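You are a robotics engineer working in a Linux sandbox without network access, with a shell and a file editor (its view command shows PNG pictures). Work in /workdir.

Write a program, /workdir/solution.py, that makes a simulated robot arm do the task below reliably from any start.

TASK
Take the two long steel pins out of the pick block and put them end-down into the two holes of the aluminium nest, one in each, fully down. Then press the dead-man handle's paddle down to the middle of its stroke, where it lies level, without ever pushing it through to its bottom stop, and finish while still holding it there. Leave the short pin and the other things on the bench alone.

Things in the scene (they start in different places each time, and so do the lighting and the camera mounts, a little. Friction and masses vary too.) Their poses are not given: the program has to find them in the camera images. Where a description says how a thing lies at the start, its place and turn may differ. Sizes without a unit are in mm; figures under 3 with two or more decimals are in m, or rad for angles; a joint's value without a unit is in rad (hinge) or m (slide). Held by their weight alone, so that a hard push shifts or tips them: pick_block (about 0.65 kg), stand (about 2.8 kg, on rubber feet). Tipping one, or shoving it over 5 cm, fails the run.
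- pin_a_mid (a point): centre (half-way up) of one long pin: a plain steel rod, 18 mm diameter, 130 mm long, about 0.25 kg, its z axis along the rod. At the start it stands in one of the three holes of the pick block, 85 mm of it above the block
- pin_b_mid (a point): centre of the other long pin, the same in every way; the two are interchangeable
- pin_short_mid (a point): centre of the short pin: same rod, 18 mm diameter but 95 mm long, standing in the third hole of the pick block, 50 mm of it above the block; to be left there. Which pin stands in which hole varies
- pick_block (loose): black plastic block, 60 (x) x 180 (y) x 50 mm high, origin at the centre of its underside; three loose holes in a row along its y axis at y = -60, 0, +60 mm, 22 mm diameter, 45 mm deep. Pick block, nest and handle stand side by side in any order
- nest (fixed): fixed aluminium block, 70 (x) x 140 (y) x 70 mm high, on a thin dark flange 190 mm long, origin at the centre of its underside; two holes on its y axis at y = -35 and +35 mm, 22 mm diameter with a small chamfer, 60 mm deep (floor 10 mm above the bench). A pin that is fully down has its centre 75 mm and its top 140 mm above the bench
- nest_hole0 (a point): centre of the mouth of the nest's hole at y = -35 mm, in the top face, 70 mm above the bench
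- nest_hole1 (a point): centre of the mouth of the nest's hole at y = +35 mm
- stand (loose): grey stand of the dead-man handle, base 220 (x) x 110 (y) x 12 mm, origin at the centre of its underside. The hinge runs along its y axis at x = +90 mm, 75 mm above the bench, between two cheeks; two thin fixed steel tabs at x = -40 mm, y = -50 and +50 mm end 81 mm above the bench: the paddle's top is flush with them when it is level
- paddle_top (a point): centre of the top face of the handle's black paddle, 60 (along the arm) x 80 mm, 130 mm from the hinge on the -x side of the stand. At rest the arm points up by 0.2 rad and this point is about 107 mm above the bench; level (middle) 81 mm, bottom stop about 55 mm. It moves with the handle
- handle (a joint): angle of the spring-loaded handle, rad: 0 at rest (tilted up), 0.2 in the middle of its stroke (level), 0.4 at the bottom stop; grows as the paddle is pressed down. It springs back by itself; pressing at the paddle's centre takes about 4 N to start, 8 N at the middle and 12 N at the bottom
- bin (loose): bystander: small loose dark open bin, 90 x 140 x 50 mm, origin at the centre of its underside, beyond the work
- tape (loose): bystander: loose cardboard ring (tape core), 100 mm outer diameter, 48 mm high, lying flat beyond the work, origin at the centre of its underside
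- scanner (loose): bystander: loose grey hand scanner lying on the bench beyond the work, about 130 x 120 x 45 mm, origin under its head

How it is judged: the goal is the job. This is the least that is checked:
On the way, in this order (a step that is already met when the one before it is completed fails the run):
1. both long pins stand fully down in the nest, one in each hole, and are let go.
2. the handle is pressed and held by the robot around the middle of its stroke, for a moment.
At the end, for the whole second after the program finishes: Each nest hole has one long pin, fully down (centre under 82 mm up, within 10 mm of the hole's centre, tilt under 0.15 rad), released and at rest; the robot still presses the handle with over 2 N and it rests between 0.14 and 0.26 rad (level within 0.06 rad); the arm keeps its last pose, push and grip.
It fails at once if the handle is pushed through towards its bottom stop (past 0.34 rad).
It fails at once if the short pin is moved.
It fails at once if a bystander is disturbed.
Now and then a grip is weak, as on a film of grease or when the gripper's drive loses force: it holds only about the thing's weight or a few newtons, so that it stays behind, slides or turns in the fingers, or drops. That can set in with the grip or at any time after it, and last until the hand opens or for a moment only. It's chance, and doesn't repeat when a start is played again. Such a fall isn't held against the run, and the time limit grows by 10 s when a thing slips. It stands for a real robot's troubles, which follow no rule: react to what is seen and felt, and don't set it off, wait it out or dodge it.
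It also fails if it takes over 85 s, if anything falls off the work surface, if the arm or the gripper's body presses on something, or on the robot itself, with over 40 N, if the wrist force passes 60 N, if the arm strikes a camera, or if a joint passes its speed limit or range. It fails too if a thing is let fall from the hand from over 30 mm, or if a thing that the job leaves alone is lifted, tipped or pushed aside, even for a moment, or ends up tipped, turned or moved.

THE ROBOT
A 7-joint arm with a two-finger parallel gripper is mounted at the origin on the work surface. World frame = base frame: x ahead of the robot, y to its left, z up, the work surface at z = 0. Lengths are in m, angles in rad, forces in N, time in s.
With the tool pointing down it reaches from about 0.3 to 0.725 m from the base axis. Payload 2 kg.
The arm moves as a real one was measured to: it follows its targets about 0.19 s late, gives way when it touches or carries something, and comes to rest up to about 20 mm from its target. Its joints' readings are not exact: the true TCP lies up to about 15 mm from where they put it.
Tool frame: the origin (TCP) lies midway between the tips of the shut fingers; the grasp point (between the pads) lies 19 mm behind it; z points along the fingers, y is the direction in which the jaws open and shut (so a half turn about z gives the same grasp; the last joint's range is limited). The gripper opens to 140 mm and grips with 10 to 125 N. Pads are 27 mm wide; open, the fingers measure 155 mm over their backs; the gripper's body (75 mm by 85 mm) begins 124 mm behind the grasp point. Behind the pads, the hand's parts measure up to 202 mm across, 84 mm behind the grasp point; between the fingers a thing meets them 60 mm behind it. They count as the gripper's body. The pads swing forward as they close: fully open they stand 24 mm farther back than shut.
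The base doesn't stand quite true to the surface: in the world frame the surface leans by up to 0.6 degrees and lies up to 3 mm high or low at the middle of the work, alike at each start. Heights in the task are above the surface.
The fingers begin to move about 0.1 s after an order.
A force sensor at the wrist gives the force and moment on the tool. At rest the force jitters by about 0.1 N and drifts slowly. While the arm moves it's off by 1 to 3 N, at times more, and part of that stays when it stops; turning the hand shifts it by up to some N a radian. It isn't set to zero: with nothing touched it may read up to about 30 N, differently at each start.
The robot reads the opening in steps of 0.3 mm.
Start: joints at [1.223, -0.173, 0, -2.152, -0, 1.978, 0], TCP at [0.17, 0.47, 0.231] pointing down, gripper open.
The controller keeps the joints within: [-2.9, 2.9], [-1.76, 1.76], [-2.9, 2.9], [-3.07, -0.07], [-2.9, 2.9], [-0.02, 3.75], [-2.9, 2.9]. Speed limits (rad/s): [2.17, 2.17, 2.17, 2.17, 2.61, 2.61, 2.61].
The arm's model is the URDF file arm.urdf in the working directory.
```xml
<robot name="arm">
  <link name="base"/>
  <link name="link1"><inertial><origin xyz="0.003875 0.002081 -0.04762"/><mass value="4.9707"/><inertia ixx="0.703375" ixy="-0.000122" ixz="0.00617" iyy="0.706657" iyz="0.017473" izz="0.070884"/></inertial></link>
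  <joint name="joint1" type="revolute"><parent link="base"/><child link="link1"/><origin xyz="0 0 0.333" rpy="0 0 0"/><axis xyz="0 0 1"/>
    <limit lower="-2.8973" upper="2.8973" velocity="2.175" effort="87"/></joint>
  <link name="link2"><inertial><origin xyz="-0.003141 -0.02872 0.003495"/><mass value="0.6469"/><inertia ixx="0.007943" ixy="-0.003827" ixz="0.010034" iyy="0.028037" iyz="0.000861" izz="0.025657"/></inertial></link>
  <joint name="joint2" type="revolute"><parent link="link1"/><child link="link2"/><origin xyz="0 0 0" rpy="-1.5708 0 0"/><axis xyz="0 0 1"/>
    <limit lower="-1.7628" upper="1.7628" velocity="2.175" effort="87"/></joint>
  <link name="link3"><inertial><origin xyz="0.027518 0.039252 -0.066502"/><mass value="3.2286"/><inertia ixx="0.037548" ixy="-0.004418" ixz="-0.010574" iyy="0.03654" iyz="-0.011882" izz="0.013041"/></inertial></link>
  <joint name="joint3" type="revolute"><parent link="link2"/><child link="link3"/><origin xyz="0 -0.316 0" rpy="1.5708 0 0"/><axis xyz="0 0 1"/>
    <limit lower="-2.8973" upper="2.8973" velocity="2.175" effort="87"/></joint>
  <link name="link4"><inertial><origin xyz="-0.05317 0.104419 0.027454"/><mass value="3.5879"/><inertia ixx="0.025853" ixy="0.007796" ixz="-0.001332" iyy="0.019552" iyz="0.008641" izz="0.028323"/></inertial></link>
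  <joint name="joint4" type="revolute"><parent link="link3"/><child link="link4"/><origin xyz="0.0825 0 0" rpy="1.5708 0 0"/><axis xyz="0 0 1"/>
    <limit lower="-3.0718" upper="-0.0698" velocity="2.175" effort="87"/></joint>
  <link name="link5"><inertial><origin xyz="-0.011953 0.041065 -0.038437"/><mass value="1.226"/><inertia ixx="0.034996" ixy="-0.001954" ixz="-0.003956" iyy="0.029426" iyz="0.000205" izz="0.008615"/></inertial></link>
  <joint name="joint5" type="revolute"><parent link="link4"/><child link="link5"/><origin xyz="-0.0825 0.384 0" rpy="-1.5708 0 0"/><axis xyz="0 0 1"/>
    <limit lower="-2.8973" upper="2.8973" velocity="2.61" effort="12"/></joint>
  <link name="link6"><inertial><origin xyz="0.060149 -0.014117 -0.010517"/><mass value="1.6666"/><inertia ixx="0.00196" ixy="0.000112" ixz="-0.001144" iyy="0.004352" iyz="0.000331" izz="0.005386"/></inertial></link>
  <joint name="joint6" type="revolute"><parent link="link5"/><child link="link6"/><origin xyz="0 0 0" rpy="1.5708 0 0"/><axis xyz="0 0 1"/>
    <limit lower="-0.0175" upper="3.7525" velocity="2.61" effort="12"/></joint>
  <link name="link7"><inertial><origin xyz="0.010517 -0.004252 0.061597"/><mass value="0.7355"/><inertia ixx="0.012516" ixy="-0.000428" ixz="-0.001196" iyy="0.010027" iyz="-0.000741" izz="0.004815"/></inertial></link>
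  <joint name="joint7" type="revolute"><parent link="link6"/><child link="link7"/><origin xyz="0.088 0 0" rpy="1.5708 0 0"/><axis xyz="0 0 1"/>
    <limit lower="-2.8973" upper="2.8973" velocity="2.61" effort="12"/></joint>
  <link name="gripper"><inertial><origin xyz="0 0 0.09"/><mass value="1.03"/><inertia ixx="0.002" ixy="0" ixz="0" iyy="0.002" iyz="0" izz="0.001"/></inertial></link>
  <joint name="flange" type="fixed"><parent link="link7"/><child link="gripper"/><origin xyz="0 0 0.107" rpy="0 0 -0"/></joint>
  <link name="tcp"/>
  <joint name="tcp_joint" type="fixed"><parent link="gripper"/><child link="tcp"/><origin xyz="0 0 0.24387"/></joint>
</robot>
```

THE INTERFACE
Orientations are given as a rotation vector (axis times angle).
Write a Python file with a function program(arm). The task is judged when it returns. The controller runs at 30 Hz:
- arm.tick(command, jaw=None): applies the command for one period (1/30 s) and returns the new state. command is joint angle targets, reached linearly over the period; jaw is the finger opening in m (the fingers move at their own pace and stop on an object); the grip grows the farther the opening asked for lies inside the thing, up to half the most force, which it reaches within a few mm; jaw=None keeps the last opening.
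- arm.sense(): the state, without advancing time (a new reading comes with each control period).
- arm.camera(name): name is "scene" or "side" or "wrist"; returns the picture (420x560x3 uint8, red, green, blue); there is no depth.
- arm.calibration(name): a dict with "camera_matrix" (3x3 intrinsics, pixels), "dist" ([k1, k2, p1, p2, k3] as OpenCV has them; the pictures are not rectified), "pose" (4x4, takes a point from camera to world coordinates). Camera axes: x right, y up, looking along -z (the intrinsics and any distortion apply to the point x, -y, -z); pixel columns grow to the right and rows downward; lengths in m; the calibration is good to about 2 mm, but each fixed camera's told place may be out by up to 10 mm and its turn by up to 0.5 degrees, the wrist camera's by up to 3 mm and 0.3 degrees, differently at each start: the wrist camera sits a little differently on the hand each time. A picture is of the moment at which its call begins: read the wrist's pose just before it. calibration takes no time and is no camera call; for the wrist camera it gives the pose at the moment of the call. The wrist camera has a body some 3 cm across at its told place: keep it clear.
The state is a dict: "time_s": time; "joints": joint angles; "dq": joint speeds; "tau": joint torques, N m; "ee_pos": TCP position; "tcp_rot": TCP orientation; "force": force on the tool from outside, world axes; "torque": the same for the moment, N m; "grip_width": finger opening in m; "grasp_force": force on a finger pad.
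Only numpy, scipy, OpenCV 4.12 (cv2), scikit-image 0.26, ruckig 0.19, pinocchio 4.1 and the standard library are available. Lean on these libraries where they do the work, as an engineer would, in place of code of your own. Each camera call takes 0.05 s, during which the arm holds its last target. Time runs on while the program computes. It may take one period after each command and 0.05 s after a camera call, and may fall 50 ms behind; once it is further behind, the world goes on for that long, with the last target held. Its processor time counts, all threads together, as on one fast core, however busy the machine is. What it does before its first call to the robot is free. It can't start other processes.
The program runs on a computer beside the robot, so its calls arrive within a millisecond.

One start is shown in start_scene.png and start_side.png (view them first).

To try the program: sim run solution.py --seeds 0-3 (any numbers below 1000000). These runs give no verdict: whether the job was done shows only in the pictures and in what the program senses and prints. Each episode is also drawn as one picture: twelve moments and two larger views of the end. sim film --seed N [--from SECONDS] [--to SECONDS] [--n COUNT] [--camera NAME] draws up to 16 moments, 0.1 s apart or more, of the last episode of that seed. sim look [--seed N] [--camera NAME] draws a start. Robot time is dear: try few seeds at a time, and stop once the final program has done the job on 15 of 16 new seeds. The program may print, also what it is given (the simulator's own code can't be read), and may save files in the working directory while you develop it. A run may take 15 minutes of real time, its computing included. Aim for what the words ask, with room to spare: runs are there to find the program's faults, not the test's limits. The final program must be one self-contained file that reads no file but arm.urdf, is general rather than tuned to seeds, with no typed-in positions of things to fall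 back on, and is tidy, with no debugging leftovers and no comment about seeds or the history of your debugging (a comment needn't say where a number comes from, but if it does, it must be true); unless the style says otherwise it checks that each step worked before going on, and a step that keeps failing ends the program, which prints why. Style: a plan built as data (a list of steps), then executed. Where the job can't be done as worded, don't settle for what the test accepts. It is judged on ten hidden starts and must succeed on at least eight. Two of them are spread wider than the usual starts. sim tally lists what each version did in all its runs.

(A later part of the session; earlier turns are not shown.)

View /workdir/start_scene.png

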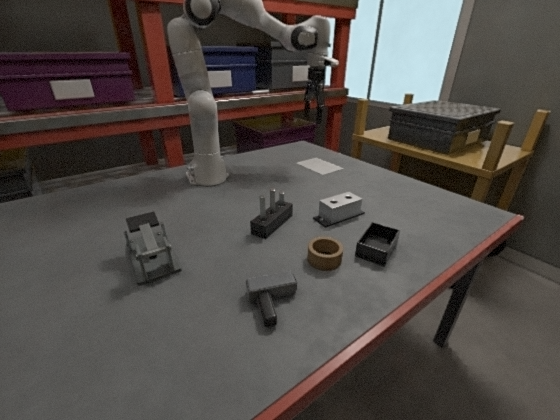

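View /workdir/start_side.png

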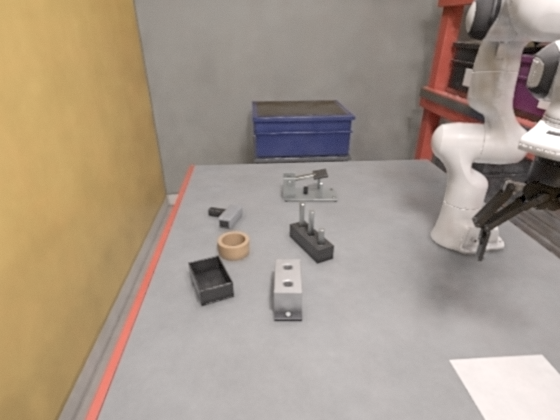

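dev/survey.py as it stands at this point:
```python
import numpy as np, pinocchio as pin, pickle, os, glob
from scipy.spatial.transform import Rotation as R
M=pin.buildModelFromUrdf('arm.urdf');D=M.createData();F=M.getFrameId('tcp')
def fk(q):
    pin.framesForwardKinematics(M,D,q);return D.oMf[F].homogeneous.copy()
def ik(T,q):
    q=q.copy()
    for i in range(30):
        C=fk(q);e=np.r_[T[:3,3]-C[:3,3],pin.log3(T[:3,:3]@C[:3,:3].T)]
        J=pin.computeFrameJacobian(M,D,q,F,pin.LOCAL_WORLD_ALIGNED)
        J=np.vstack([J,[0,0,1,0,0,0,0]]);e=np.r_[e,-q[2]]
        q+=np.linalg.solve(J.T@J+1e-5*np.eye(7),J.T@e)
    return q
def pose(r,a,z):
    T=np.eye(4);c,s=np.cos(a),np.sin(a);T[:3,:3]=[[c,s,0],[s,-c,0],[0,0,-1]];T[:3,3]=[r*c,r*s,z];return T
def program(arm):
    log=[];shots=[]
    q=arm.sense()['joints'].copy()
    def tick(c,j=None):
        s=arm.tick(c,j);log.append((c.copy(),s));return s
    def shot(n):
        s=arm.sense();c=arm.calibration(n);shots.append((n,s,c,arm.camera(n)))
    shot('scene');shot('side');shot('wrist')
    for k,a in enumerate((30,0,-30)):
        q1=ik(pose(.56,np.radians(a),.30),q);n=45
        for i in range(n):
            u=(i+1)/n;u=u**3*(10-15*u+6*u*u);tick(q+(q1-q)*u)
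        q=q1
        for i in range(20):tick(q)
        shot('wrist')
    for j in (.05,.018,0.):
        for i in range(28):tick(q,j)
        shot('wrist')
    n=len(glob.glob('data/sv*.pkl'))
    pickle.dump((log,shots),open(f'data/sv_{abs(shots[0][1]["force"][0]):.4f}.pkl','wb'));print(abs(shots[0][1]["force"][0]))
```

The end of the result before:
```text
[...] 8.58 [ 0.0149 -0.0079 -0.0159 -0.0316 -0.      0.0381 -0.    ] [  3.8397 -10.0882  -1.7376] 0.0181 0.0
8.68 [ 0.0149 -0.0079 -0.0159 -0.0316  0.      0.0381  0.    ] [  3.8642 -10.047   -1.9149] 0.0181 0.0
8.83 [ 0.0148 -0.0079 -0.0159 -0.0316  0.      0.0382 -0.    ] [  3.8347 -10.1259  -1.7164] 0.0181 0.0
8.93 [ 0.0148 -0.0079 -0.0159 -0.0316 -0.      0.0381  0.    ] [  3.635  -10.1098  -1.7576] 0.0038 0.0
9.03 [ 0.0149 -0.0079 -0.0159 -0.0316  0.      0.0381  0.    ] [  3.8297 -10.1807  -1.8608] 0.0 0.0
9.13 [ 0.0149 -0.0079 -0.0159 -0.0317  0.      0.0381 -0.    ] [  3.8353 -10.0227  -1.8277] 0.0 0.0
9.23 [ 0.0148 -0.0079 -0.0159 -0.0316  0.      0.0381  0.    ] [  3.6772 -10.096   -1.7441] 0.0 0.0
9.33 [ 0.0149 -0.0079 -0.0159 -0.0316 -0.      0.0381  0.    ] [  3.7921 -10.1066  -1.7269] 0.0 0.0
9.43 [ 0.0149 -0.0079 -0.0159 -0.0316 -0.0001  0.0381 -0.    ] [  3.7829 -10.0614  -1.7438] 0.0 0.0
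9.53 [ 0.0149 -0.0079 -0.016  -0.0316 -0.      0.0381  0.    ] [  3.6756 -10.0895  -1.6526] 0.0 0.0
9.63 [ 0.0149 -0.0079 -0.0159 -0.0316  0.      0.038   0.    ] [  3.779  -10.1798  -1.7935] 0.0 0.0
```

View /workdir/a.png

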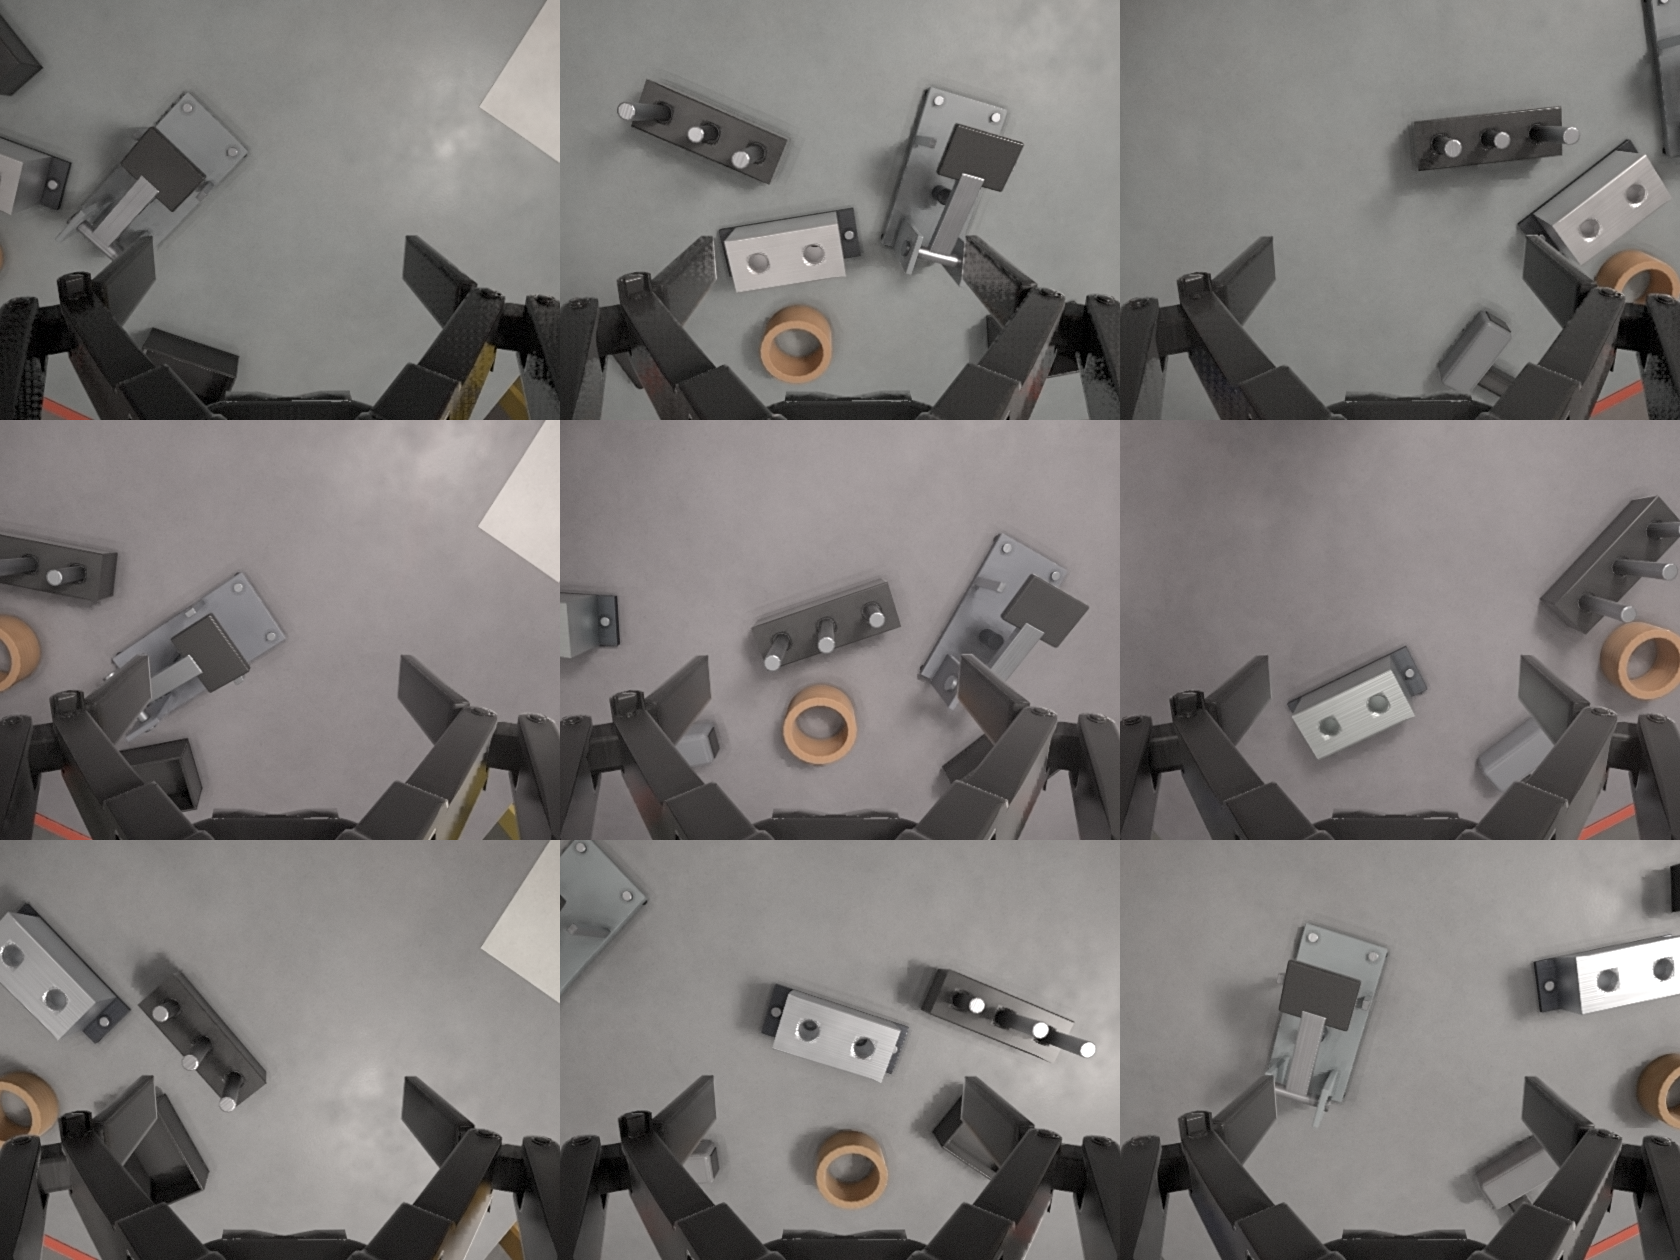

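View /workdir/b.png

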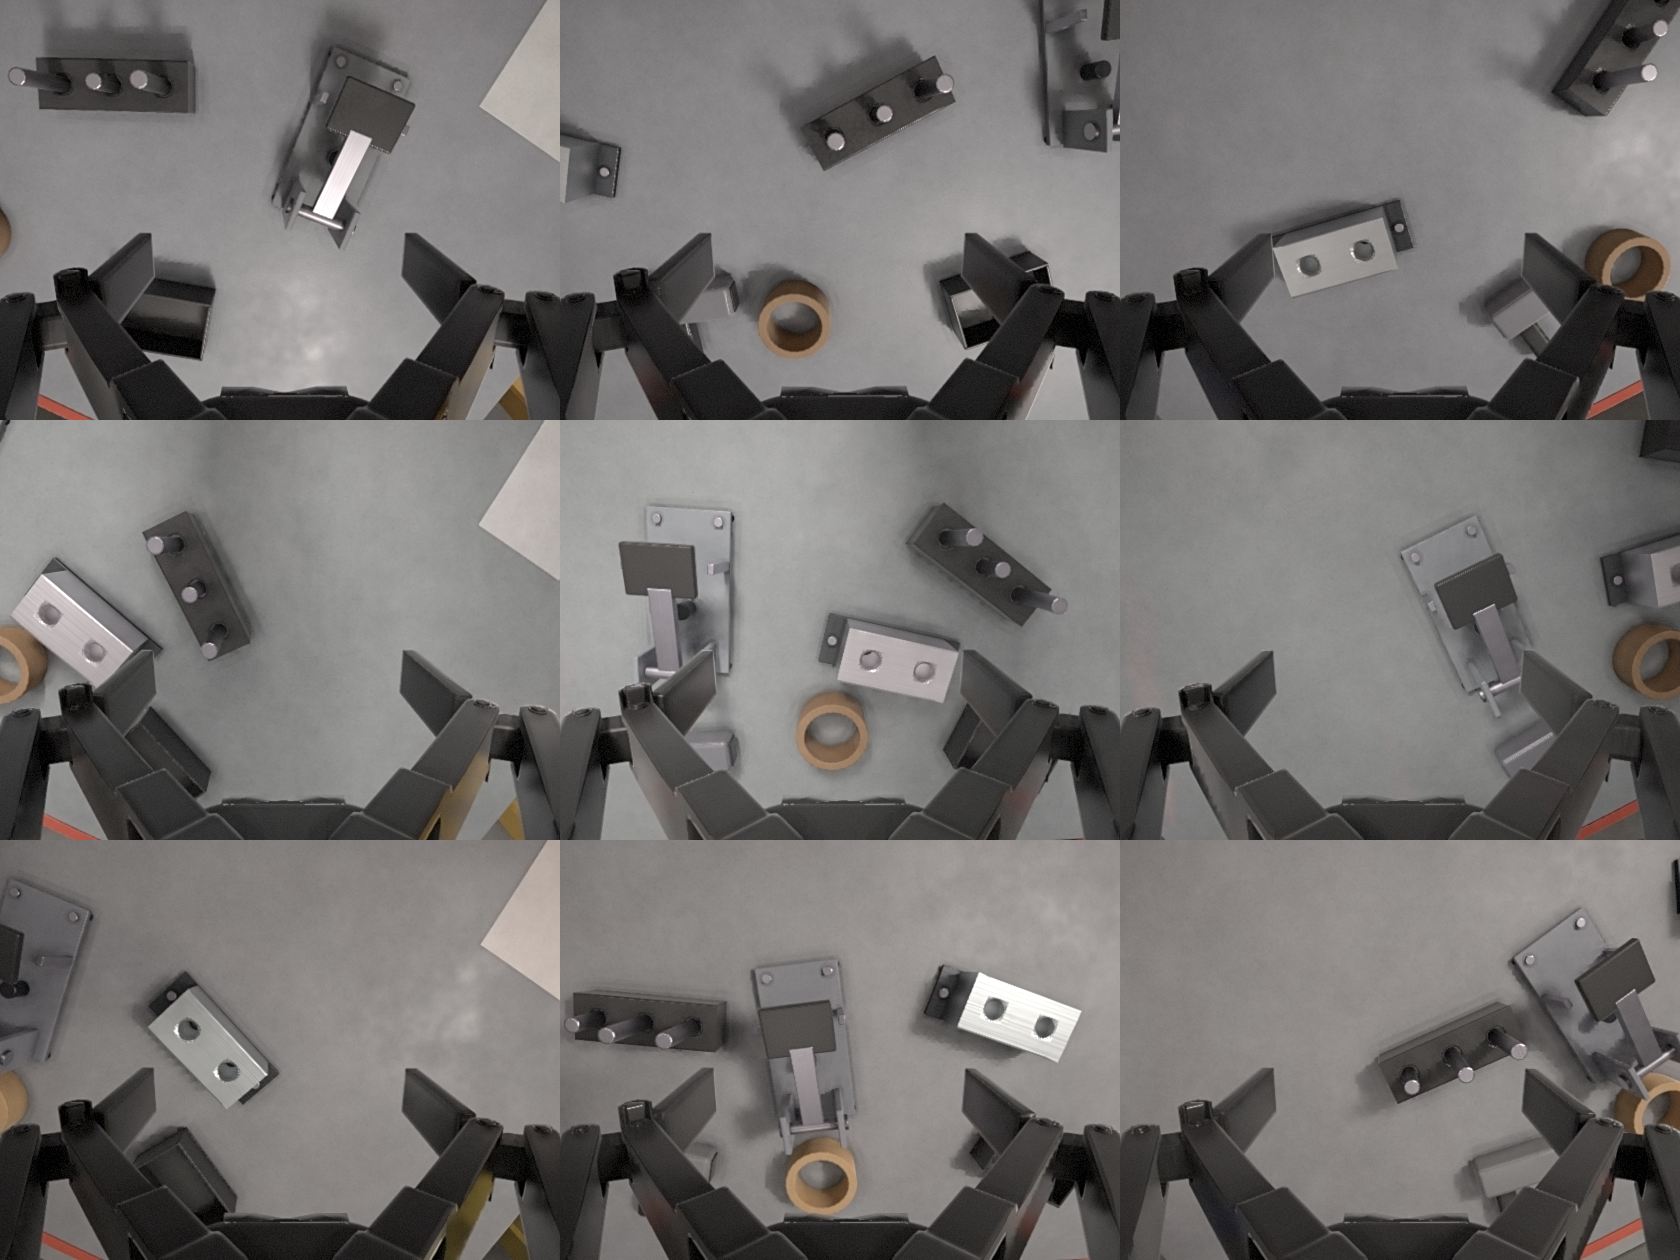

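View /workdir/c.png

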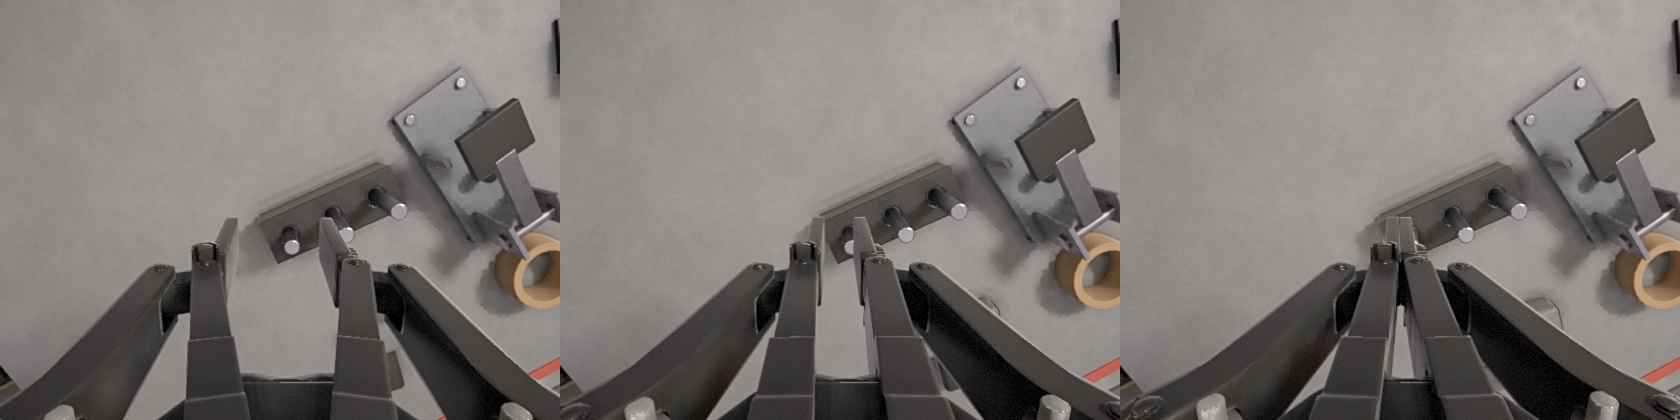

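```bash
cd /workdir; cat > dev/id1.py <<'E'
import sys;sys.path.insert(0,'dev')
from survey import *
np.set_printoptions(precision=3,suppress=True,linewidth=220)
Kq=np.array([40,30,50,25,35,25,10.]);Kx=np.array([750,750,750,15,15,15.])
for sd in (0,3):
  log,sh=pickle.load(open(f'data/sv{sd}.pkl','rb'))
  for c,s in log[0:140:4]:
    q=s['joints'];g=pin.computeGeneralizedGravity(M,D,q)
    J=pin.computeFrameJacobian(M,D,q,F,pin.LOCAL_WORLD_ALIGNED)
    K=J.T@np.diag(Kx)@J+np.diag(Kq)
    print(round(s['time_s'],2),s['tau']-g,K@(c-q),s['dq'])
for sd in range(6):
  log,sh=pickle.load(open(f'data/sv{sd}.pkl','rb'));print(log[64][1]['joints']-log[64][0], log[64][1]['ee_pos']-fk(log[64][0])[:3,3],log[64][1]['ee_pos']-fk(log[64][1]['joints'])[:3,3])
E
python dev/id1.py
```

```text
0.18 [ 0.025 -0.625  0.027  0.427  0.02   0.081 -0.01 ] [-0.009 -0.007 -0.004  0.006 -0.002 -0.002  0.002] [ 0.     0.001 -0.     0.001  0.     0.    -0.   ]
0.32 [-0.212 -0.206 -0.157  0.189  0.006  0.018  0.014] [-1.956 -0.479 -1.552  0.794 -0.819  0.245  0.123] [ 0.     0.014  0.    -0.001 -0.    -0.002 -0.   ]
0.45 [-2.218 -0.671 -1.481  1.083 -0.092  0.098  0.178] [-9.575 -2.323 -7.557  3.958 -4.005  1.249  0.593] [-0.021  0.013 -0.016  0.     0.    -0.    -0.001]
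0.58 [-3.557 -0.778 -2.712  2.548 -0.226  0.035  0.227] [-20.992  -4.983 -16.566   9.224  -8.782   2.896   1.295] [-0.228  0.003 -0.008  0.017  0.    -0.002 -0.   ]
0.72 [-3.531 -0.508 -2.738  2.692 -0.318 -0.633  0.103] [-31.752  -7.072 -25.138  13.795 -13.233   3.822   1.934] [-0.484  0.05  -0.021  0.15   0.     0.001 -0.002]
0.85 [-2.816 -0.537 -2.091  2.319 -0.375 -0.967 -0.081] [-39.731  -7.957 -31.653  15.843 -16.5     3.555   2.343] [-0.7    0.124 -0.033  0.308  0.001 -0.127 -0.001]
0.98 [-1.783 -0.721 -1.124  1.908 -0.374 -1.021 -0.263] [-43.264  -8.21  -34.729  16.416 -18.134   3.367   2.465] [-0.834  0.178 -0.033  0.413  0.001 -0.213 -0.001]
1.12 [-0.568 -0.896 -0.005  1.616 -0.318 -1.051 -0.392] [-41.631  -7.795 -33.619  15.307 -17.654   2.783   2.288] [-0.868  0.201 -0.027  0.445  0.002 -0.236 -0.001]
1.25 [ 0.676 -0.992  1.158  1.487 -0.189 -1.057 -0.478] [-34.707  -6.828 -27.993  12.916 -14.856   1.879   1.843] [-0.795  0.187 -0.018  0.412  0.001 -0.223 -0.002]
1.38 [ 1.653 -0.942  2.102  1.465 -0.033 -1.037 -0.473] [-23.717  -5.432 -18.763   9.772 -10.168   0.856   1.216] [-0.627  0.149 -0.007  0.329  0.001 -0.185 -0.001]
1.52 [ 2.075 -0.772  2.653  1.491  0.098 -0.999 -0.394] [-11.477  -3.858  -8.356   6.491  -4.807  -0.114   0.559] [-0.394  0.1   -0.001  0.22   0.    -0.127 -0.   ]
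1.65 [ 1.688 -0.636  2.623  1.598  0.15  -0.956 -0.259] [-2.214 -2.592 -0.415  3.921 -0.689 -0.825  0.076] [-0.156  0.053  0.     0.111  0.001 -0.065 -0.   ]
1.78 [ 0.178 -0.656  1.621  1.828  0.089 -0.933 -0.067] [ 0.369 -2.133  1.809  2.858  0.47  -1.112 -0.056] [ 0.002  0.02   0.003  0.033  0.001 -0.02  -0.   ]
1.92 [-0.2   -0.713  1.09   2.02   0.046 -0.916 -0.018] [-0.003 -2.198  1.358  2.76   0.279 -1.127 -0.033] [ 0.     0.006  0.013  0.005 -0.    -0.004 -0.   ]
2.05 [-0.216 -0.708  1.086  2.074  0.044 -0.906 -0.028] [-0.265 -2.268  1.047  2.819  0.145 -1.09  -0.017] [ 0.001  0.     0.002 -0.     0.    -0.001  0.001]
2.18 [-0.186 -0.686  1.126  2.046  0.044 -0.913 -0.031] [-0.279 -2.265  1.03   2.818  0.136 -1.082 -0.017] [ 0. -0. -0.  0.  0.  0.  0.]
2.32 [-0.192 -0.683  1.125  2.049  0.046 -0.909 -0.023] [-0.292 -2.26   1.018  2.816  0.129 -1.081 -0.016] [-0.    -0.001  0.    -0.    -0.    -0.    -0.001]
2.5 [-0.246 -0.68   1.076  2.045  0.044 -0.904 -0.03 ] [-1.192 -2.265  0.246  2.824 -0.272 -1.075  0.03 ] [ 0.    -0.001  0.     0.001 -0.     0.001  0.001]
2.63 [-1.618 -0.682 -0.007  2.052 -0.085 -0.903  0.095] [-6.677 -2.272 -4.482  2.83  -2.732 -1.076  0.313] [-0.009 -0.     0.001  0.     0.001  0.     0.   ]
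2.77 [-3.12  -0.694 -1.326  2.046 -0.239 -0.897  0.169] [-16.456  -2.245 -12.899   2.815  -7.116  -1.081   0.816] [-0.129  0.    -0.002  0.     0.001 -0.    -0.   ]
2.9 [-3.391 -0.705 -1.762  2.044 -0.333 -0.902  0.105] [-26.224  -2.248 -21.315   2.832 -11.498  -1.074   1.318] [-0.325  0.001 -0.002  0.001 -0.    -0.    -0.   ]
3.03 [-2.787 -0.792 -1.501  2.009 -0.345 -0.913 -0.023] [-33.1    -2.261 -27.242   2.798 -14.578  -1.108   1.672] [-0.509  0.007 -0.004  0.006  0.    -0.    -0.001]
3.17 [-1.765 -0.974 -0.816  1.986 -0.299 -0.927 -0.163] [-35.913  -2.329 -29.667   2.721 -15.832  -1.185   1.814] [-0.628  0.011 -0.006  0.009  0.001 -0.001 -0.001]
3.3 [-0.62  -1.135  0.123  1.986 -0.211 -0.935 -0.283] [-34.456  -2.478 -28.385   2.673 -15.163  -1.274   1.736] [-0.664  0.011 -0.009  0.008  0.001  0.    -0.002]
3.43 [ 0.396 -1.181  1.011  2.002 -0.105 -0.943 -0.354] [-28.928  -2.59  -23.567   2.653 -12.671  -1.325   1.45 ] [-0.622  0.004 -0.008  0.003  0.001  0.    -0.001]
3.57 [ 1.094 -1.144  1.676  2.003 -0.017 -0.948 -0.355] [-20.452  -2.603 -16.232   2.636  -8.867  -1.339   1.014] [-0.506 -0.001 -0.004  0.001  0.001 -0.001 -0.001]
3.7 [ 1.465 -1.156  2.153  2.009  0.07  -0.932 -0.316] [-10.984  -2.596  -8.075   2.617  -4.628  -1.34    0.529] [-0.335  0.    -0.001  0.     0.    -0.003 -0.001]
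3.83 [ 1.23  -1.172  2.191  2.026  0.113 -0.92  -0.214] [-3.232 -2.635 -1.392  2.672 -1.161 -1.292  0.131] [-0.153  0.    -0.     0.001  0.    -0.002 -0.001]
3.97 [ 0.236 -1.184  1.574  2.027  0.081 -0.916 -0.076] [-0.196 -2.648  1.224  2.698  0.199 -1.267 -0.024] [-0.016 -0.     0.001 -0.     0.    -0.001 -0.   ]
4.1 [-0.194 -1.179  1.176  2.027  0.043 -0.916 -0.023] [-0.253 -2.655  1.131  2.705  0.165 -1.263 -0.021] [ 0.    -0.001  0.003 -0.     0.001 -0.    -0.   ]
4.23 [-0.168 -1.191  1.216  2.02   0.052 -0.921 -0.025] [-0.283 -2.661  1.092  2.713  0.149 -1.258 -0.019] [-0. -0.  0. -0. -0. -0. -0.]
4.37 [-0.168 -1.182  1.214  2.032  0.044 -0.913 -0.023] [-0.3   -2.65   1.077  2.696  0.143 -1.269 -0.017] [ 0.     0.     0.    -0.     0.     0.001  0.001]
4.5 [-0.17  -1.175  1.211  2.022  0.052 -0.915 -0.019] [-0.311 -2.658  1.064  2.711  0.136 -1.258 -0.017] [ 0.     0.001 -0.     0.     0.001  0.     0.   ]
4.68 [-0.178 -1.182  1.211  2.028  0.043 -0.919 -0.027] [-0.711 -2.649  0.721  2.703 -0.042 -1.26   0.004] [ 0.    -0.     0.     0.001 -0.    -0.001  0.001]
4.82 [-1.087 -1.183  0.501  2.02  -0.029 -0.916  0.043] [-4.806 -2.656 -2.808  2.714 -1.878 -1.26   0.213] [-0.001 -0.    -0.001  0.001  0.001  0.    -0.   ]
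0.18 [ 0.023 -0.626  0.021  0.423  0.016  0.086 -0.001] [-0.019  0.001 -0.019  0.006 -0.006  0.005  0.002] [ 0.     0.001 -0.     0.    -0.    -0.     0.   ]
0.32 [-0.213 -0.207 -0.162  0.189  0.006  0.025  0.018] [-1.947 -0.491 -1.55   0.816 -0.814  0.259  0.122] [-0.001  0.015  0.     0.     0.    -0.002  0.   ]
0.45 [-2.219 -0.665 -1.483  1.09  -0.089  0.093  0.175] [-9.569 -2.313 -7.555  3.951 -4.001  1.25   0.592] [-0.02   0.013 -0.015 -0.     0.001 -0.    -0.   ]
0.58 [-3.558 -0.775 -2.723  2.553 -0.222  0.041  0.235] [-20.984  -4.989 -16.558   9.227  -8.775   2.899   1.294] [-0.227  0.002 -0.008  0.017  0.    -0.002 -0.   ]
0.72 [-3.533 -0.502 -2.743  2.696 -0.316 -0.632  0.106] [-31.759  -7.078 -25.144  13.801 -13.236   3.824   1.933] [-0.483  0.05  -0.021  0.15   0.    -0.    -0.001]
0.85 [-2.819 -0.536 -2.086  2.319 -0.37  -0.975 -0.088] [-39.721  -7.944 -31.643  15.832 -16.495   3.553   2.341] [-0.7    0.125 -0.032  0.308  0.001 -0.127 -0.001]
0.98 [-1.79  -0.72  -1.133  1.906 -0.367 -1.013 -0.254] [-43.252  -8.208 -34.714  16.415 -18.125   3.365   2.465] [-0.835  0.178 -0.033  0.413  0.001 -0.212 -0.002]
1.12 [-0.572 -0.899 -0.014  1.618 -0.307 -1.053 -0.395] [-41.614  -7.799 -33.6    15.313 -17.648   2.787   2.287] [-0.868  0.199 -0.028  0.443  0.001 -0.237 -0.002]
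1.25 [ 0.678 -0.995  1.156  1.48  -0.184 -1.063 -0.47 ] [-34.692  -6.839 -27.977  12.931 -14.85    1.888   1.842] [-0.795  0.187 -0.018  0.411  0.001 -0.224 -0.001]
1.38 [ 1.657 -0.944  2.106  1.464 -0.033 -1.03  -0.476] [-23.716  -5.427 -18.76    9.767 -10.167   0.854   1.216] [-0.627  0.149 -0.007  0.33   0.    -0.184 -0.001]
1.52 [ 2.072 -0.773  2.648  1.494  0.085 -0.995 -0.399] [-11.499  -3.854  -8.375   6.483  -4.818  -0.121   0.561] [-0.394  0.1   -0.001  0.221  0.001 -0.127 -0.001]
1.65 [ 1.687 -0.647  2.629  1.594  0.152 -0.966 -0.262] [-2.218 -2.583 -0.416  3.909 -0.688 -0.833  0.077] [-0.157  0.052  0.     0.111  0.    -0.065 -0.   ]
1.78 [ 0.182 -0.65   1.633  1.832  0.082 -0.931 -0.069] [ 0.362 -2.149  1.803  2.868  0.466 -1.111 -0.056] [ 0.003  0.021  0.002  0.034  0.    -0.021 -0.   ]
1.92 [-0.208 -0.711  1.091  2.024  0.047 -0.915 -0.025] [-0.016 -2.186  1.347  2.756  0.272 -1.122 -0.033] [ 0.     0.005  0.013  0.005  0.    -0.004 -0.   ]
2.05 [-0.22  -0.706  1.085  2.069  0.046 -0.901 -0.023] [-0.254 -2.278  1.059  2.826  0.15  -1.089 -0.018] [ 0.     0.001  0.003 -0.001  0.    -0.001  0.   ]
2.18 [-0.19  -0.679  1.131  2.052  0.042 -0.904 -0.028] [-0.289 -2.281  1.019  2.835  0.128 -1.076 -0.018] [-0.     0.001 -0.001  0.    -0.    -0.001  0.   ]
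2.32 [-0.186 -0.68   1.128  2.037  0.046 -0.913 -0.032] [-0.277 -2.276  1.032  2.832  0.138 -1.075 -0.017] [ 0.     0.    -0.001  0.     0.001  0.    -0.   ]
2.5 [-0.25  -0.681  1.076  2.052  0.042 -0.911 -0.019] [-1.218 -2.261  0.22   2.818 -0.284 -1.079  0.032] [-0.     0.     0.001  0.001  0.001  0.001  0.   ]
2.63 [-1.625 -0.683 -0.004  2.051 -0.074 -0.896  0.08 ] [-6.674 -2.265 -4.475  2.826 -2.732 -1.078  0.312] [-0.009  0.001 -0.001  0.001  0.001  0.001 -0.   ]
2.77 [-3.121 -0.688 -1.318  2.051 -0.241 -0.904  0.161] [-16.468  -2.237 -12.91    2.813  -7.123  -1.078   0.816] [-0.13   0.001 -0.002  0.     0.001 -0.    -0.   ]
2.9 [-3.397 -0.708 -1.763  2.043 -0.333 -0.901  0.107] [-26.212  -2.245 -21.302   2.83  -11.49   -1.074   1.318] [-0.326  0.001 -0.003  0.    -0.     0.    -0.001]
3.03 [-2.787 -0.797 -1.499  2.011 -0.346 -0.909 -0.034] [-33.083  -2.261 -27.222   2.802 -14.569  -1.104   1.671] [-0.508  0.006 -0.003  0.006 -0.    -0.    -0.002]
3.17 [-1.758 -0.979 -0.818  1.987 -0.3   -0.923 -0.169] [-35.899  -2.338 -29.648   2.726 -15.823  -1.185   1.813] [-0.628  0.012 -0.005  0.011  0.001  0.001 -0.   ]
3.3 [-0.622 -1.139  0.128  1.987 -0.21  -0.935 -0.287] [-34.44   -2.476 -28.368   2.677 -15.157  -1.268   1.735] [-0.664  0.011 -0.009  0.009  0.001  0.    -0.001]
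3.43 [ 0.396 -1.18   1.007  2.002 -0.111 -0.947 -0.361] [-28.927  -2.577 -23.564   2.639 -12.67   -1.33    1.449] [-0.622  0.004 -0.008  0.004  0.    -0.    -0.001]
3.57 [ 1.093 -1.136  1.666  2.005 -0.012 -0.946 -0.353] [-20.461  -2.608 -16.242   2.639  -8.873  -1.335   1.014] [-0.506 -0.    -0.003 -0.     0.    -0.    -0.002]
3.7 [ 1.462 -1.159  2.15   2.017  0.065 -0.937 -0.31 ] [-10.984  -2.628  -8.072   2.654  -4.628  -1.323   0.53 ] [-0.335  0.001 -0.001  0.     0.001 -0.001 -0.001]
3.83 [ 1.225 -1.181  2.193  2.026  0.116 -0.923 -0.213] [-3.234 -2.629 -1.393  2.663 -1.158 -1.298  0.131] [-0.154 -0.     0.     0.     0.    -0.002  0.   ]
3.97 [ 0.245 -1.183  1.568  2.026  0.086 -0.917 -0.069] [-0.18  -2.637  1.242  2.687  0.207 -1.271 -0.025] [-0.016 -0.001  0.001  0.     0.001 -0.001 -0.   ]
4.1 [-0.199 -1.182  1.174  2.031  0.046 -0.918 -0.023] [-0.243 -2.65   1.144  2.699  0.17  -1.266 -0.021] [-0.001  0.     0.003 -0.     0.001  0.     0.   ]
4.23 [-0.165 -1.188  1.211  2.025  0.047 -0.921 -0.028] [-0.315 -2.657  1.061  2.71   0.135 -1.259 -0.017] [-0.     0.001  0.001 -0.    -0.     0.     0.001]
4.37 [-0.166 -1.18   1.202  2.022  0.048 -0.918 -0.03 ] [-0.31  -2.666  1.067  2.721  0.137 -1.255 -0.016] [ 0.     0.     0.     0.001  0.    -0.    -0.   ]
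4.5 [-0.167 -1.186  1.207  2.028  0.05  -0.918 -0.032] [-0.3   -2.655  1.075  2.708  0.143 -1.258 -0.017] [ 0.     0.    -0.001  0.001  0.    -0.     0.001]
4.68 [-0.173 -1.18   1.207  2.027  0.047 -0.912 -0.027] [-0.73  -2.661  0.702  2.711 -0.054 -1.261  0.003] [-0.     0.     0.001 -0.    -0.    -0.001 -0.   ]
4.82 [-1.087 -1.185  0.502  2.03  -0.026 -0.911  0.044] [-4.801 -2.644 -2.806  2.7   -1.876 -1.262  0.213] [-0.002 -0.     0.001 -0.001  0.    -0.001  0.   ]
[ 0.014 -0.012 -0.015 -0.036  0.     0.039 -0.   ] [ 0.002  0.    -0.007] [ 0. -0.  0.]
[ 0.014 -0.012 -0.015 -0.036  0.     0.039 -0.   ] [ 0.002  0.    -0.007] [ 0. -0.  0.]
[ 0.014 -0.012 -0.015 -0.036  0.     0.039 -0.   ] [ 0.002  0.    -0.007] [ 0. -0.  0.]
[ 0.014 -0.012 -0.015 -0.036 -0.     0.039 -0.   ] [ 0.002  0.    -0.007] [ 0. -0.  0.]
[ 0.014 -0.012 -0.015 -0.036  0.     0.039  0.   ] [ 0.002  0.    -0.007] [ 0. -0.  0.]
[ 0.014 -0.012 -0.015 -0.036 -0.     0.039  0.   ] [ 0.002  0.    -0.007] [ 0. -0.  0.]
```

```bash
cd /workdir; cat > dev/id2.py <<'E'
import sys;sys.path.insert(0,'dev')
from survey import *
from scipy.optimize import least_squares
np.set_printoptions(precision=3,suppress=True,linewidth=220)
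log,sh=pickle.load(open(f'data/sv0.pkl','rb'))
t=np.array([s['time_s'] for c,s in log]);C=np.array([c for c,s in log]);Q=np.array([s['joints'] for c,s in log]);V=np.array([s['dq'] for c,s in log])
TA=np.array([s['tau']-pin.computeGeneralizedGravity(M,D,s['joints']) for c,s in log])
G=M.getFrameId('gripper')
for name,fr in (('flange',G),('tcp',F)):
  J=np.array([pin.computeFrameJacobian(M,D,q,fr,pin.LOCAL_WORLD_ALIGNED) for q in Q])
  def res(p):
    Cd=np.stack([np.interp(t-p[0],t,C[:,j]) for j in range(7)],1)
    K=np.einsum('nki,k,nkj->nij',J,np.repeat(p[1:3],3),J)+np.diag(p[3:10])
    B=np.einsum('nki,k,nkj->nij',J,np.repeat(p[10:12],3),J)+np.diag(p[12:19])
    return (np.einsum('nij,nj->ni',K,Cd-Q)-np.einsum('nij,nj->ni',B,V)+p[19:26]-TA)[:200].ravel()
  p0=np.r_[0.03,750,15,40,30,50,25,35,25,10,37,2,4,6,5,5,3,2,1,np.zeros(7)]
  r=least_squares(lambda p:np.r_[res(p),.05*(p-p0)[:19]/p0[:19]],p0,x_scale=np.abs(p0)+.1);print(name,r.x,res(r.x).reshape(-1,7).std(0))
E
python dev/id2.py
```

```text
flange [  0.075 427.798  13.984  38.157  43.928  60.318  18.433  32.236  27.246  10.01   38.177   1.87    5.262   7.498  13.751   4.848   1.293   2.466   0.961   0.17   -0.035   0.071   0.022   0.038  -0.009  -0.01 ] [0.055 0.095 0.042 0.05  0.011 0.015 0.017]
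tcp [  0.065 269.174  24.841  56.488  35.119  73.34   45.641   6.722   9.911   3.015  26.994   2.992   7.175   4.906  -7.147   8.747  -8.913  -0.019  -3.286   0.483  -0.61   -0.18    0.09    0.147  -0.169  -0.089] [0.113 0.224 0.204 0.166 0.276 0.092 0.133]
```

```bash
cd /workdir; cat > dev/excite.py <<'E'
import numpy as np, pickle
exec(open('dev/survey.py').read().split('def program')[0])
def program(arm):
    log=[]
    q=arm.sense()['joints'].copy()
    def tick(c,j=None):
        s=arm.tick(c,j);log.append((c.copy(),s));return s
    q1=ik(pose(.5,.2,.28),q)
    for i in range(50):
        u=(i+1)/50;u=u**3*(10-15*u+6*u*u);tick(q+(q1-q)*u)
    A=np.array([.1,.08,.1,.12,.2,.2,.4]);W=np.array([1.3,1.9,2.3,1.1,1.7,2.1,1.5])
    for i in range(400):
        t=i/30;tick(q1+A*np.sin(W*t)*min(t,1)*(1 if t<8 else .45+.55*max(0,9-t)))
    pickle.dump(log,open('data/ex.pkl','wb'))
E
sim run dev/excite.py --seeds 0
cat > dev/id3.py <<'E'
import sys;sys.path.insert(0,'dev')
from survey import *
from scipy.optimize import least_squares
np.set_printoptions(precision=3,suppress=True,linewidth=220)
log=pickle.load(open(f'data/ex.pkl','rb'))
t=np.array([s['time_s'] for c,s in log]);C=np.array([c for c,s in log]);Q=np.array([s['joints'] for c,s in log]);V=np.array([s['dq'] for c,s in log])
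TA=np.array([s['tau']-pin.computeGeneralizedGravity(M,D,s['joints']) for c,s in log])
G=M.getFrameId('gripper')
J=np.array([pin.computeFrameJacobian(M,D,q,G,pin.LOCAL_WORLD_ALIGNED) for q in Q])
def res(p):
    Cd=np.stack([np.interp(t-p[0],t,C[:,j]) for j in range(7)],1)
    K=np.einsum('nki,k,nkj->nij',J,np.repeat(p[1:3],3),J)+np.diag(p[3:10])
    B=np.einsum('nki,k,nkj->nij',J,np.repeat(p[10:12],3),J)+np.diag(p[12:19])
    return (np.einsum('nij,nj->ni',K,Cd-Q)-np.einsum('nij,nj->ni',B,V)+p[19:26]-TA)[5:].ravel()
p0=np.r_[0.03,400,15,40,30,50,25,35,25,10,37,2,4,6,5,5,3,2,1,np.zeros(7)]
r=least_squares(res,p0,x_scale=np.abs(p0)+.1);print(r.x,res(r.x).reshape(-1,7).std(0))
Acc=np.gradient(V,t,axis=0)
ID=np.array([pin.rnea(M,D,q,v,a)-pin.computeGeneralizedGravity(M,D,q) for q,v,a in zip(Q,V,Acc)])
for j in range(7):
    m=np.abs(V[:,j])>.02
    X=np.c_[np.sign(V[m,j]),V[m,j],Acc[m,j],np.ones(m.sum())];y=(TA-ID)[m,j]
    c=np.linalg.lstsq(X,y,rcond=None)[0];print(j,c,(y-X@c).std())
    print('   ',[ (lo,round(float(np.mean(((TA-ID)[:,j]*np.sign(V[:,j]))[(abs(V[:,j])>lo)&(abs(V[:,j])<=lo*2)])),2)) for lo in (.005,.01,.02,.04,.08)])
E
python dev/id3.py
```

```text
seed 0: ran (16.3 s)
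  peaks (forces smoothed over 0.04 s; joint_speed as a share of its limit): {'wrist_N': 2.27, 'joint_speed': 0.53}
seed 0 drawn, picture: /workdir/pics/film_9_0.png
1 run
[  0.071 390.959  15.02   40.156  31.441  49.602  24.984  35.107  24.727   9.84   36.736   2.066   5.41    6.631   6.18    5.621   3.058   2.308   1.089   0.182   0.026   0.207  -0.067   0.025  -0.055  -0.01 ] [0.038 0.046 0.041 0.027 0.017 0.022 0.015]
0 [ 0.934 -0.488  0.066 -0.068] 0.08766698753948547
    [(0.005, 0.86), (0.01, 0.87), (0.02, 0.9), (0.04, 0.91), (0.08, 0.89)]
1 [ 1.084 -0.676  0.256 -1.71 ] 0.08764950291919234
    [(0.005, 0.98), (0.01, 1.04), (0.02, 1.58), (0.04, 1.12), (0.08, 1.01)]
2 [ 0.701 -0.169  0.088  0.452] 0.11664845134035534
    [(0.005, 0.39), (0.01, 0.51), (0.02, 0.37), (0.04, 0.66), (0.08, 0.68)]
3 [ 0.986 -0.776  0.021  1.052] 0.08227820373855743
    [(0.005, 1.11), (0.01, 1.64), (0.02, 1.22), (0.04, 1.1), (0.08, 1.14)]
4 [ 0.832 -0.281 -0.012 -0.046] 0.019985468679903244
    [(0.005, 0.86), (0.01, 0.8), (0.02, 0.82), (0.04, 0.81), (0.08, 0.8)]
5 [ 0.727 -0.07  -0.017 -0.193] 0.040576096556421075
    [(0.005, 0.98), (0.01, 0.75), (0.02, 0.72), (0.04, 0.76), (0.08, 0.75)]
6 [ 0.535 -0.037  0.027 -0.003] 0.016592515363511386
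    [(0.005, nan), (0.01, 0.53), (0.02, 0.53), (0.04, 0.54), (0.08, 0.53)]
numpy/_core/fromnumeric.py:3860: RuntimeWarning: Mean of empty slice.
  return _methods._mean(a, axis=axis, dtype=dtype,
numpy/_core/_methods.py:144: RuntimeWarning: invalid value encountered in scalar divide
  ret = ret.dtype.type(ret / rcount)
```

```bash
cd /workdir; cat > dev/id4.py <<'E'
import sys;sys.path.insert(0,'dev')
from survey import *
np.set_printoptions(precision=3,suppress=True,linewidth=220)
X=[];Y=[];JJ=[]
G=M.getFrameId('gripper')
for log in (pickle.load(open(f'data/ex.pkl','rb')),pickle.load(open(f'data/sv0.pkl','rb'))[0]):
  t=np.array([s['time_s'] for c,s in log]);Q=np.array([s['joints'] for c,s in log]);V=np.array([s['dq'] for c,s in log]);T=np.array([s['tau'] for c,s in log])
  A=np.gradient(V,t,axis=0)
  for q,v,a,tau in zip(Q,V,A,T):
    y=tau-pin.rnea(M,D,q,v,a);J=pin.computeFrameJacobian(M,D,q,G,pin.LOCAL_WORLD_ALIGNED);Rm=fk(q)[:3,:3]
    g=np.array([0,0,9.81])
    P=np.c_[J[:3].T@g,np.array([J[3:].T@np.cross(Rm[:,k],g) for k in range(3)]).T]
    for j in range(7):
      if abs(v[j])>.015:
        e=np.eye(7)[j];X.append(np.r_[e*np.sign(v[j]),e*v[j],e*a[j],e,P[j]]);Y.append(y[j]);JJ.append(j)
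X=np.array(X);Y=np.array(Y);JJ=np.array(JJ)
for nm,cols in (('const',np.r_[0:28]),('payload',np.r_[0:21,28:32]),('both',np.r_[0:32])):
  c=np.linalg.lstsq(X[:,cols],Y,rcond=None)[0];r=Y-X[:,cols]@c;print(nm,c[:7],c[7:14],c[14:21],c[21:],[r[JJ==j].std().round(3) for j in range(7)],sep='\n  ')
E
python dev/id4.py
```

```text
const
  [0.934 1.075 0.666 0.949 0.832 0.725 0.535]
  [-0.49  -0.286  0.028 -0.294 -0.28  -0.061 -0.036]
  [ 0.075  0.268  0.09   0.037 -0.012 -0.014  0.027]
  [-0.069 -1.686  0.462  1.056 -0.046 -0.193 -0.003]
  [np.float64(0.079), np.float64(0.109), np.float64(0.13), np.float64(0.08), np.float64(0.02), np.float64(0.041), np.float64(0.017)]
payload
  [0.943 1.118 0.461 0.918 0.786 0.702 0.53 ]
  [-0.409 -0.23   1.142 -0.671  0.28  -0.036 -0.167]
  [0.075 0.091 0.054 0.078 0.138 0.037 0.063]
  [ 0.398 -0.057  0.014  0.004]
  [np.float64(0.085), np.float64(0.102), np.float64(0.166), np.float64(0.087), np.float64(0.071), np.float64(0.028), np.float64(0.041)]
both
  [0.934 1.061 0.665 0.944 0.809 0.708 0.54 ]
  [-0.49   0.359  0.014 -0.197 -0.107 -0.058 -0.094]
  [0.075 0.299 0.106 0.055 0.083 0.032 0.039]
  [-0.069 -2.155  0.434  1.503  0.098 -0.014 -0.004 -0.069 -0.013  0.016  0.05 ]
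  [np.float64(0.079), np.float64(0.084), np.float64(0.13), np.float64(0.038), np.float64(0.023), np.float64(0.025), np.float64(0.019)]
```

```bash
cd /workdir; cat > dev/lsim.py <<'E'
"""Offline arm model fitted to my own logs."""
import numpy as np, pinocchio as pin, pickle
from scipy.spatial.transform import Rotation as R
M=pin.buildModelFromUrdf('/workdir/arm.urdf');D=M.createData();F=M.getFrameId('tcp');G=M.getFrameId('gripper')
KQ=np.array([40,30,50,25,35,25,10.]);BQ=np.array([4,6,5,5,3,2,1.]);KX=np.repeat([400,15.],3);BX=np.repeat([37,2.],3)
FR=np.array([.93,1.07,.68,.95,.82,.72,.535]);BIAS=np.array([-.07,-1.69,.46,1.05,-.045,-.19,0])
class Sim:
    def __init__(s,delay=.065,fs=1,db=0):
        s.q=np.array([1.223,-.1682,0,-2.1516,0,1.9785,0]);s.v=np.zeros(7);s.t=0;s.ts=[-1,0];c=np.array([1.223,-.173,0,-2.152,0,1.978,0]);s.cs=[c,c];s.delay=delay
        s.fr=FR*fs;s.bias=BIAS+db;s.f=np.zeros(7);s.ext=lambda p:np.zeros(3);s.fe=np.zeros(3);s.w=.14;s.tau=np.zeros(7)
    def tick(s,c,jaw=None):
        s.ts.append(s.t+1/30);s.cs.append(np.array(c));s.ts=s.ts[-8:];s.cs=s.cs[-8:];n=10;h=1/30/n;C=np.array(s.cs)
        if jaw is not None:s.w=jaw
        for i in range(n):
            s.t+=h;cd=np.array([np.interp(s.t-s.delay,s.ts,C[:,j]) for j in range(7)])
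            J=pin.computeFrameJacobian(M,D,s.q,G,pin.LOCAL_WORLD_ALIGNED);K=J.T@(KX[:,None]*J)+np.diag(KQ);B=J.T@(BX[:,None]*J)+np.diag(BQ)
            Jt=pin.computeFrameJacobian(M,D,s.q,F,pin.LOCAL_WORLD_ALIGNED);pin.framesForwardKinematics(M,D,s.q);s.fe=s.ext(D.oMf[F].translation)
            Mm=pin.crba(M,D,s.q);Mm=np.triu(Mm)+np.triu(Mm,1).T+np.diag([.08,.25,.09,.04,.03,.03,.03])
            cor=pin.nonLinearEffects(M,D,s.q,s.v)-pin.computeGeneralizedGravity(M,D,s.q)
            Ai=np.linalg.inv(Mm+h*B);v=Ai@(Mm@s.v+h*(K@(cd-s.q)-cor-s.bias+Jt[:3].T@s.fe))+Ai@s.f*h
            for it in range(6):
                for j in range(7):
                    nf=np.clip(s.f[j]-v[j]/Ai[j,j]/h,-s.fr[j],s.fr[j]);v+=Ai[:,j]*(nf-s.f[j])*h;s.f[j]=nf
            s.v=v;s.q=s.q+h*v
        return s.sense()
    def sense(s):
        pin.framesForwardKinematics(M,D,s.q);T=D.oMf[F]
        return dict(time_s=s.t,joints=s.q.copy(),dq=s.v+np.random.randn(7)*6e-4,ee_pos=T.translation.copy(),tcp_rot=R.from_matrix(T.rotation).as_rotvec(),force=s.fe.copy(),torque=np.zeros(3),grip_width=s.w,grasp_force=0.)
if __name__=='__main__':
    np.set_printoptions(precision=4,suppress=True)
    log=pickle.load(open('data/ex.pkl','rb'))
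    for d in (.05,.06,.07,.08):
        s=Sim(d);e=np.array([s.tick(c)['joints']-x['joints'] for c,x in log]);print(d,e.std(0),e.mean(0))
    print(np.diff([x['time_s'] for c,x in log])[:10])
E
python dev/lsim.py
```

```text
0.05 [0.0101 0.0024 0.0063 0.0028 0.0039 0.0075 0.0098] [-0.0036  0.0002 -0.0001  0.001  -0.0001  0.0005 -0.0006]
0.06 [0.0078 0.0017 0.0053 0.0021 0.0021 0.0054 0.0066] [-0.0029  0.0002 -0.0001  0.0009 -0.0001  0.0005 -0.0006]
0.07 [0.0056 0.0011 0.0045 0.0015 0.0007 0.0033 0.0035] [-0.0022  0.0003 -0.0001  0.0008 -0.0001  0.0006 -0.0007]
0.08 [0.0038 0.0008 0.0039 0.001  0.0018 0.0018 0.0014] [-0.0015  0.0003 -0.      0.0007 -0.0001  0.0006 -0.0008]
[0.0334 0.0333 0.0333 0.0334 0.0333 0.0333 0.0334 0.0333 0.0333 0.0334]
```

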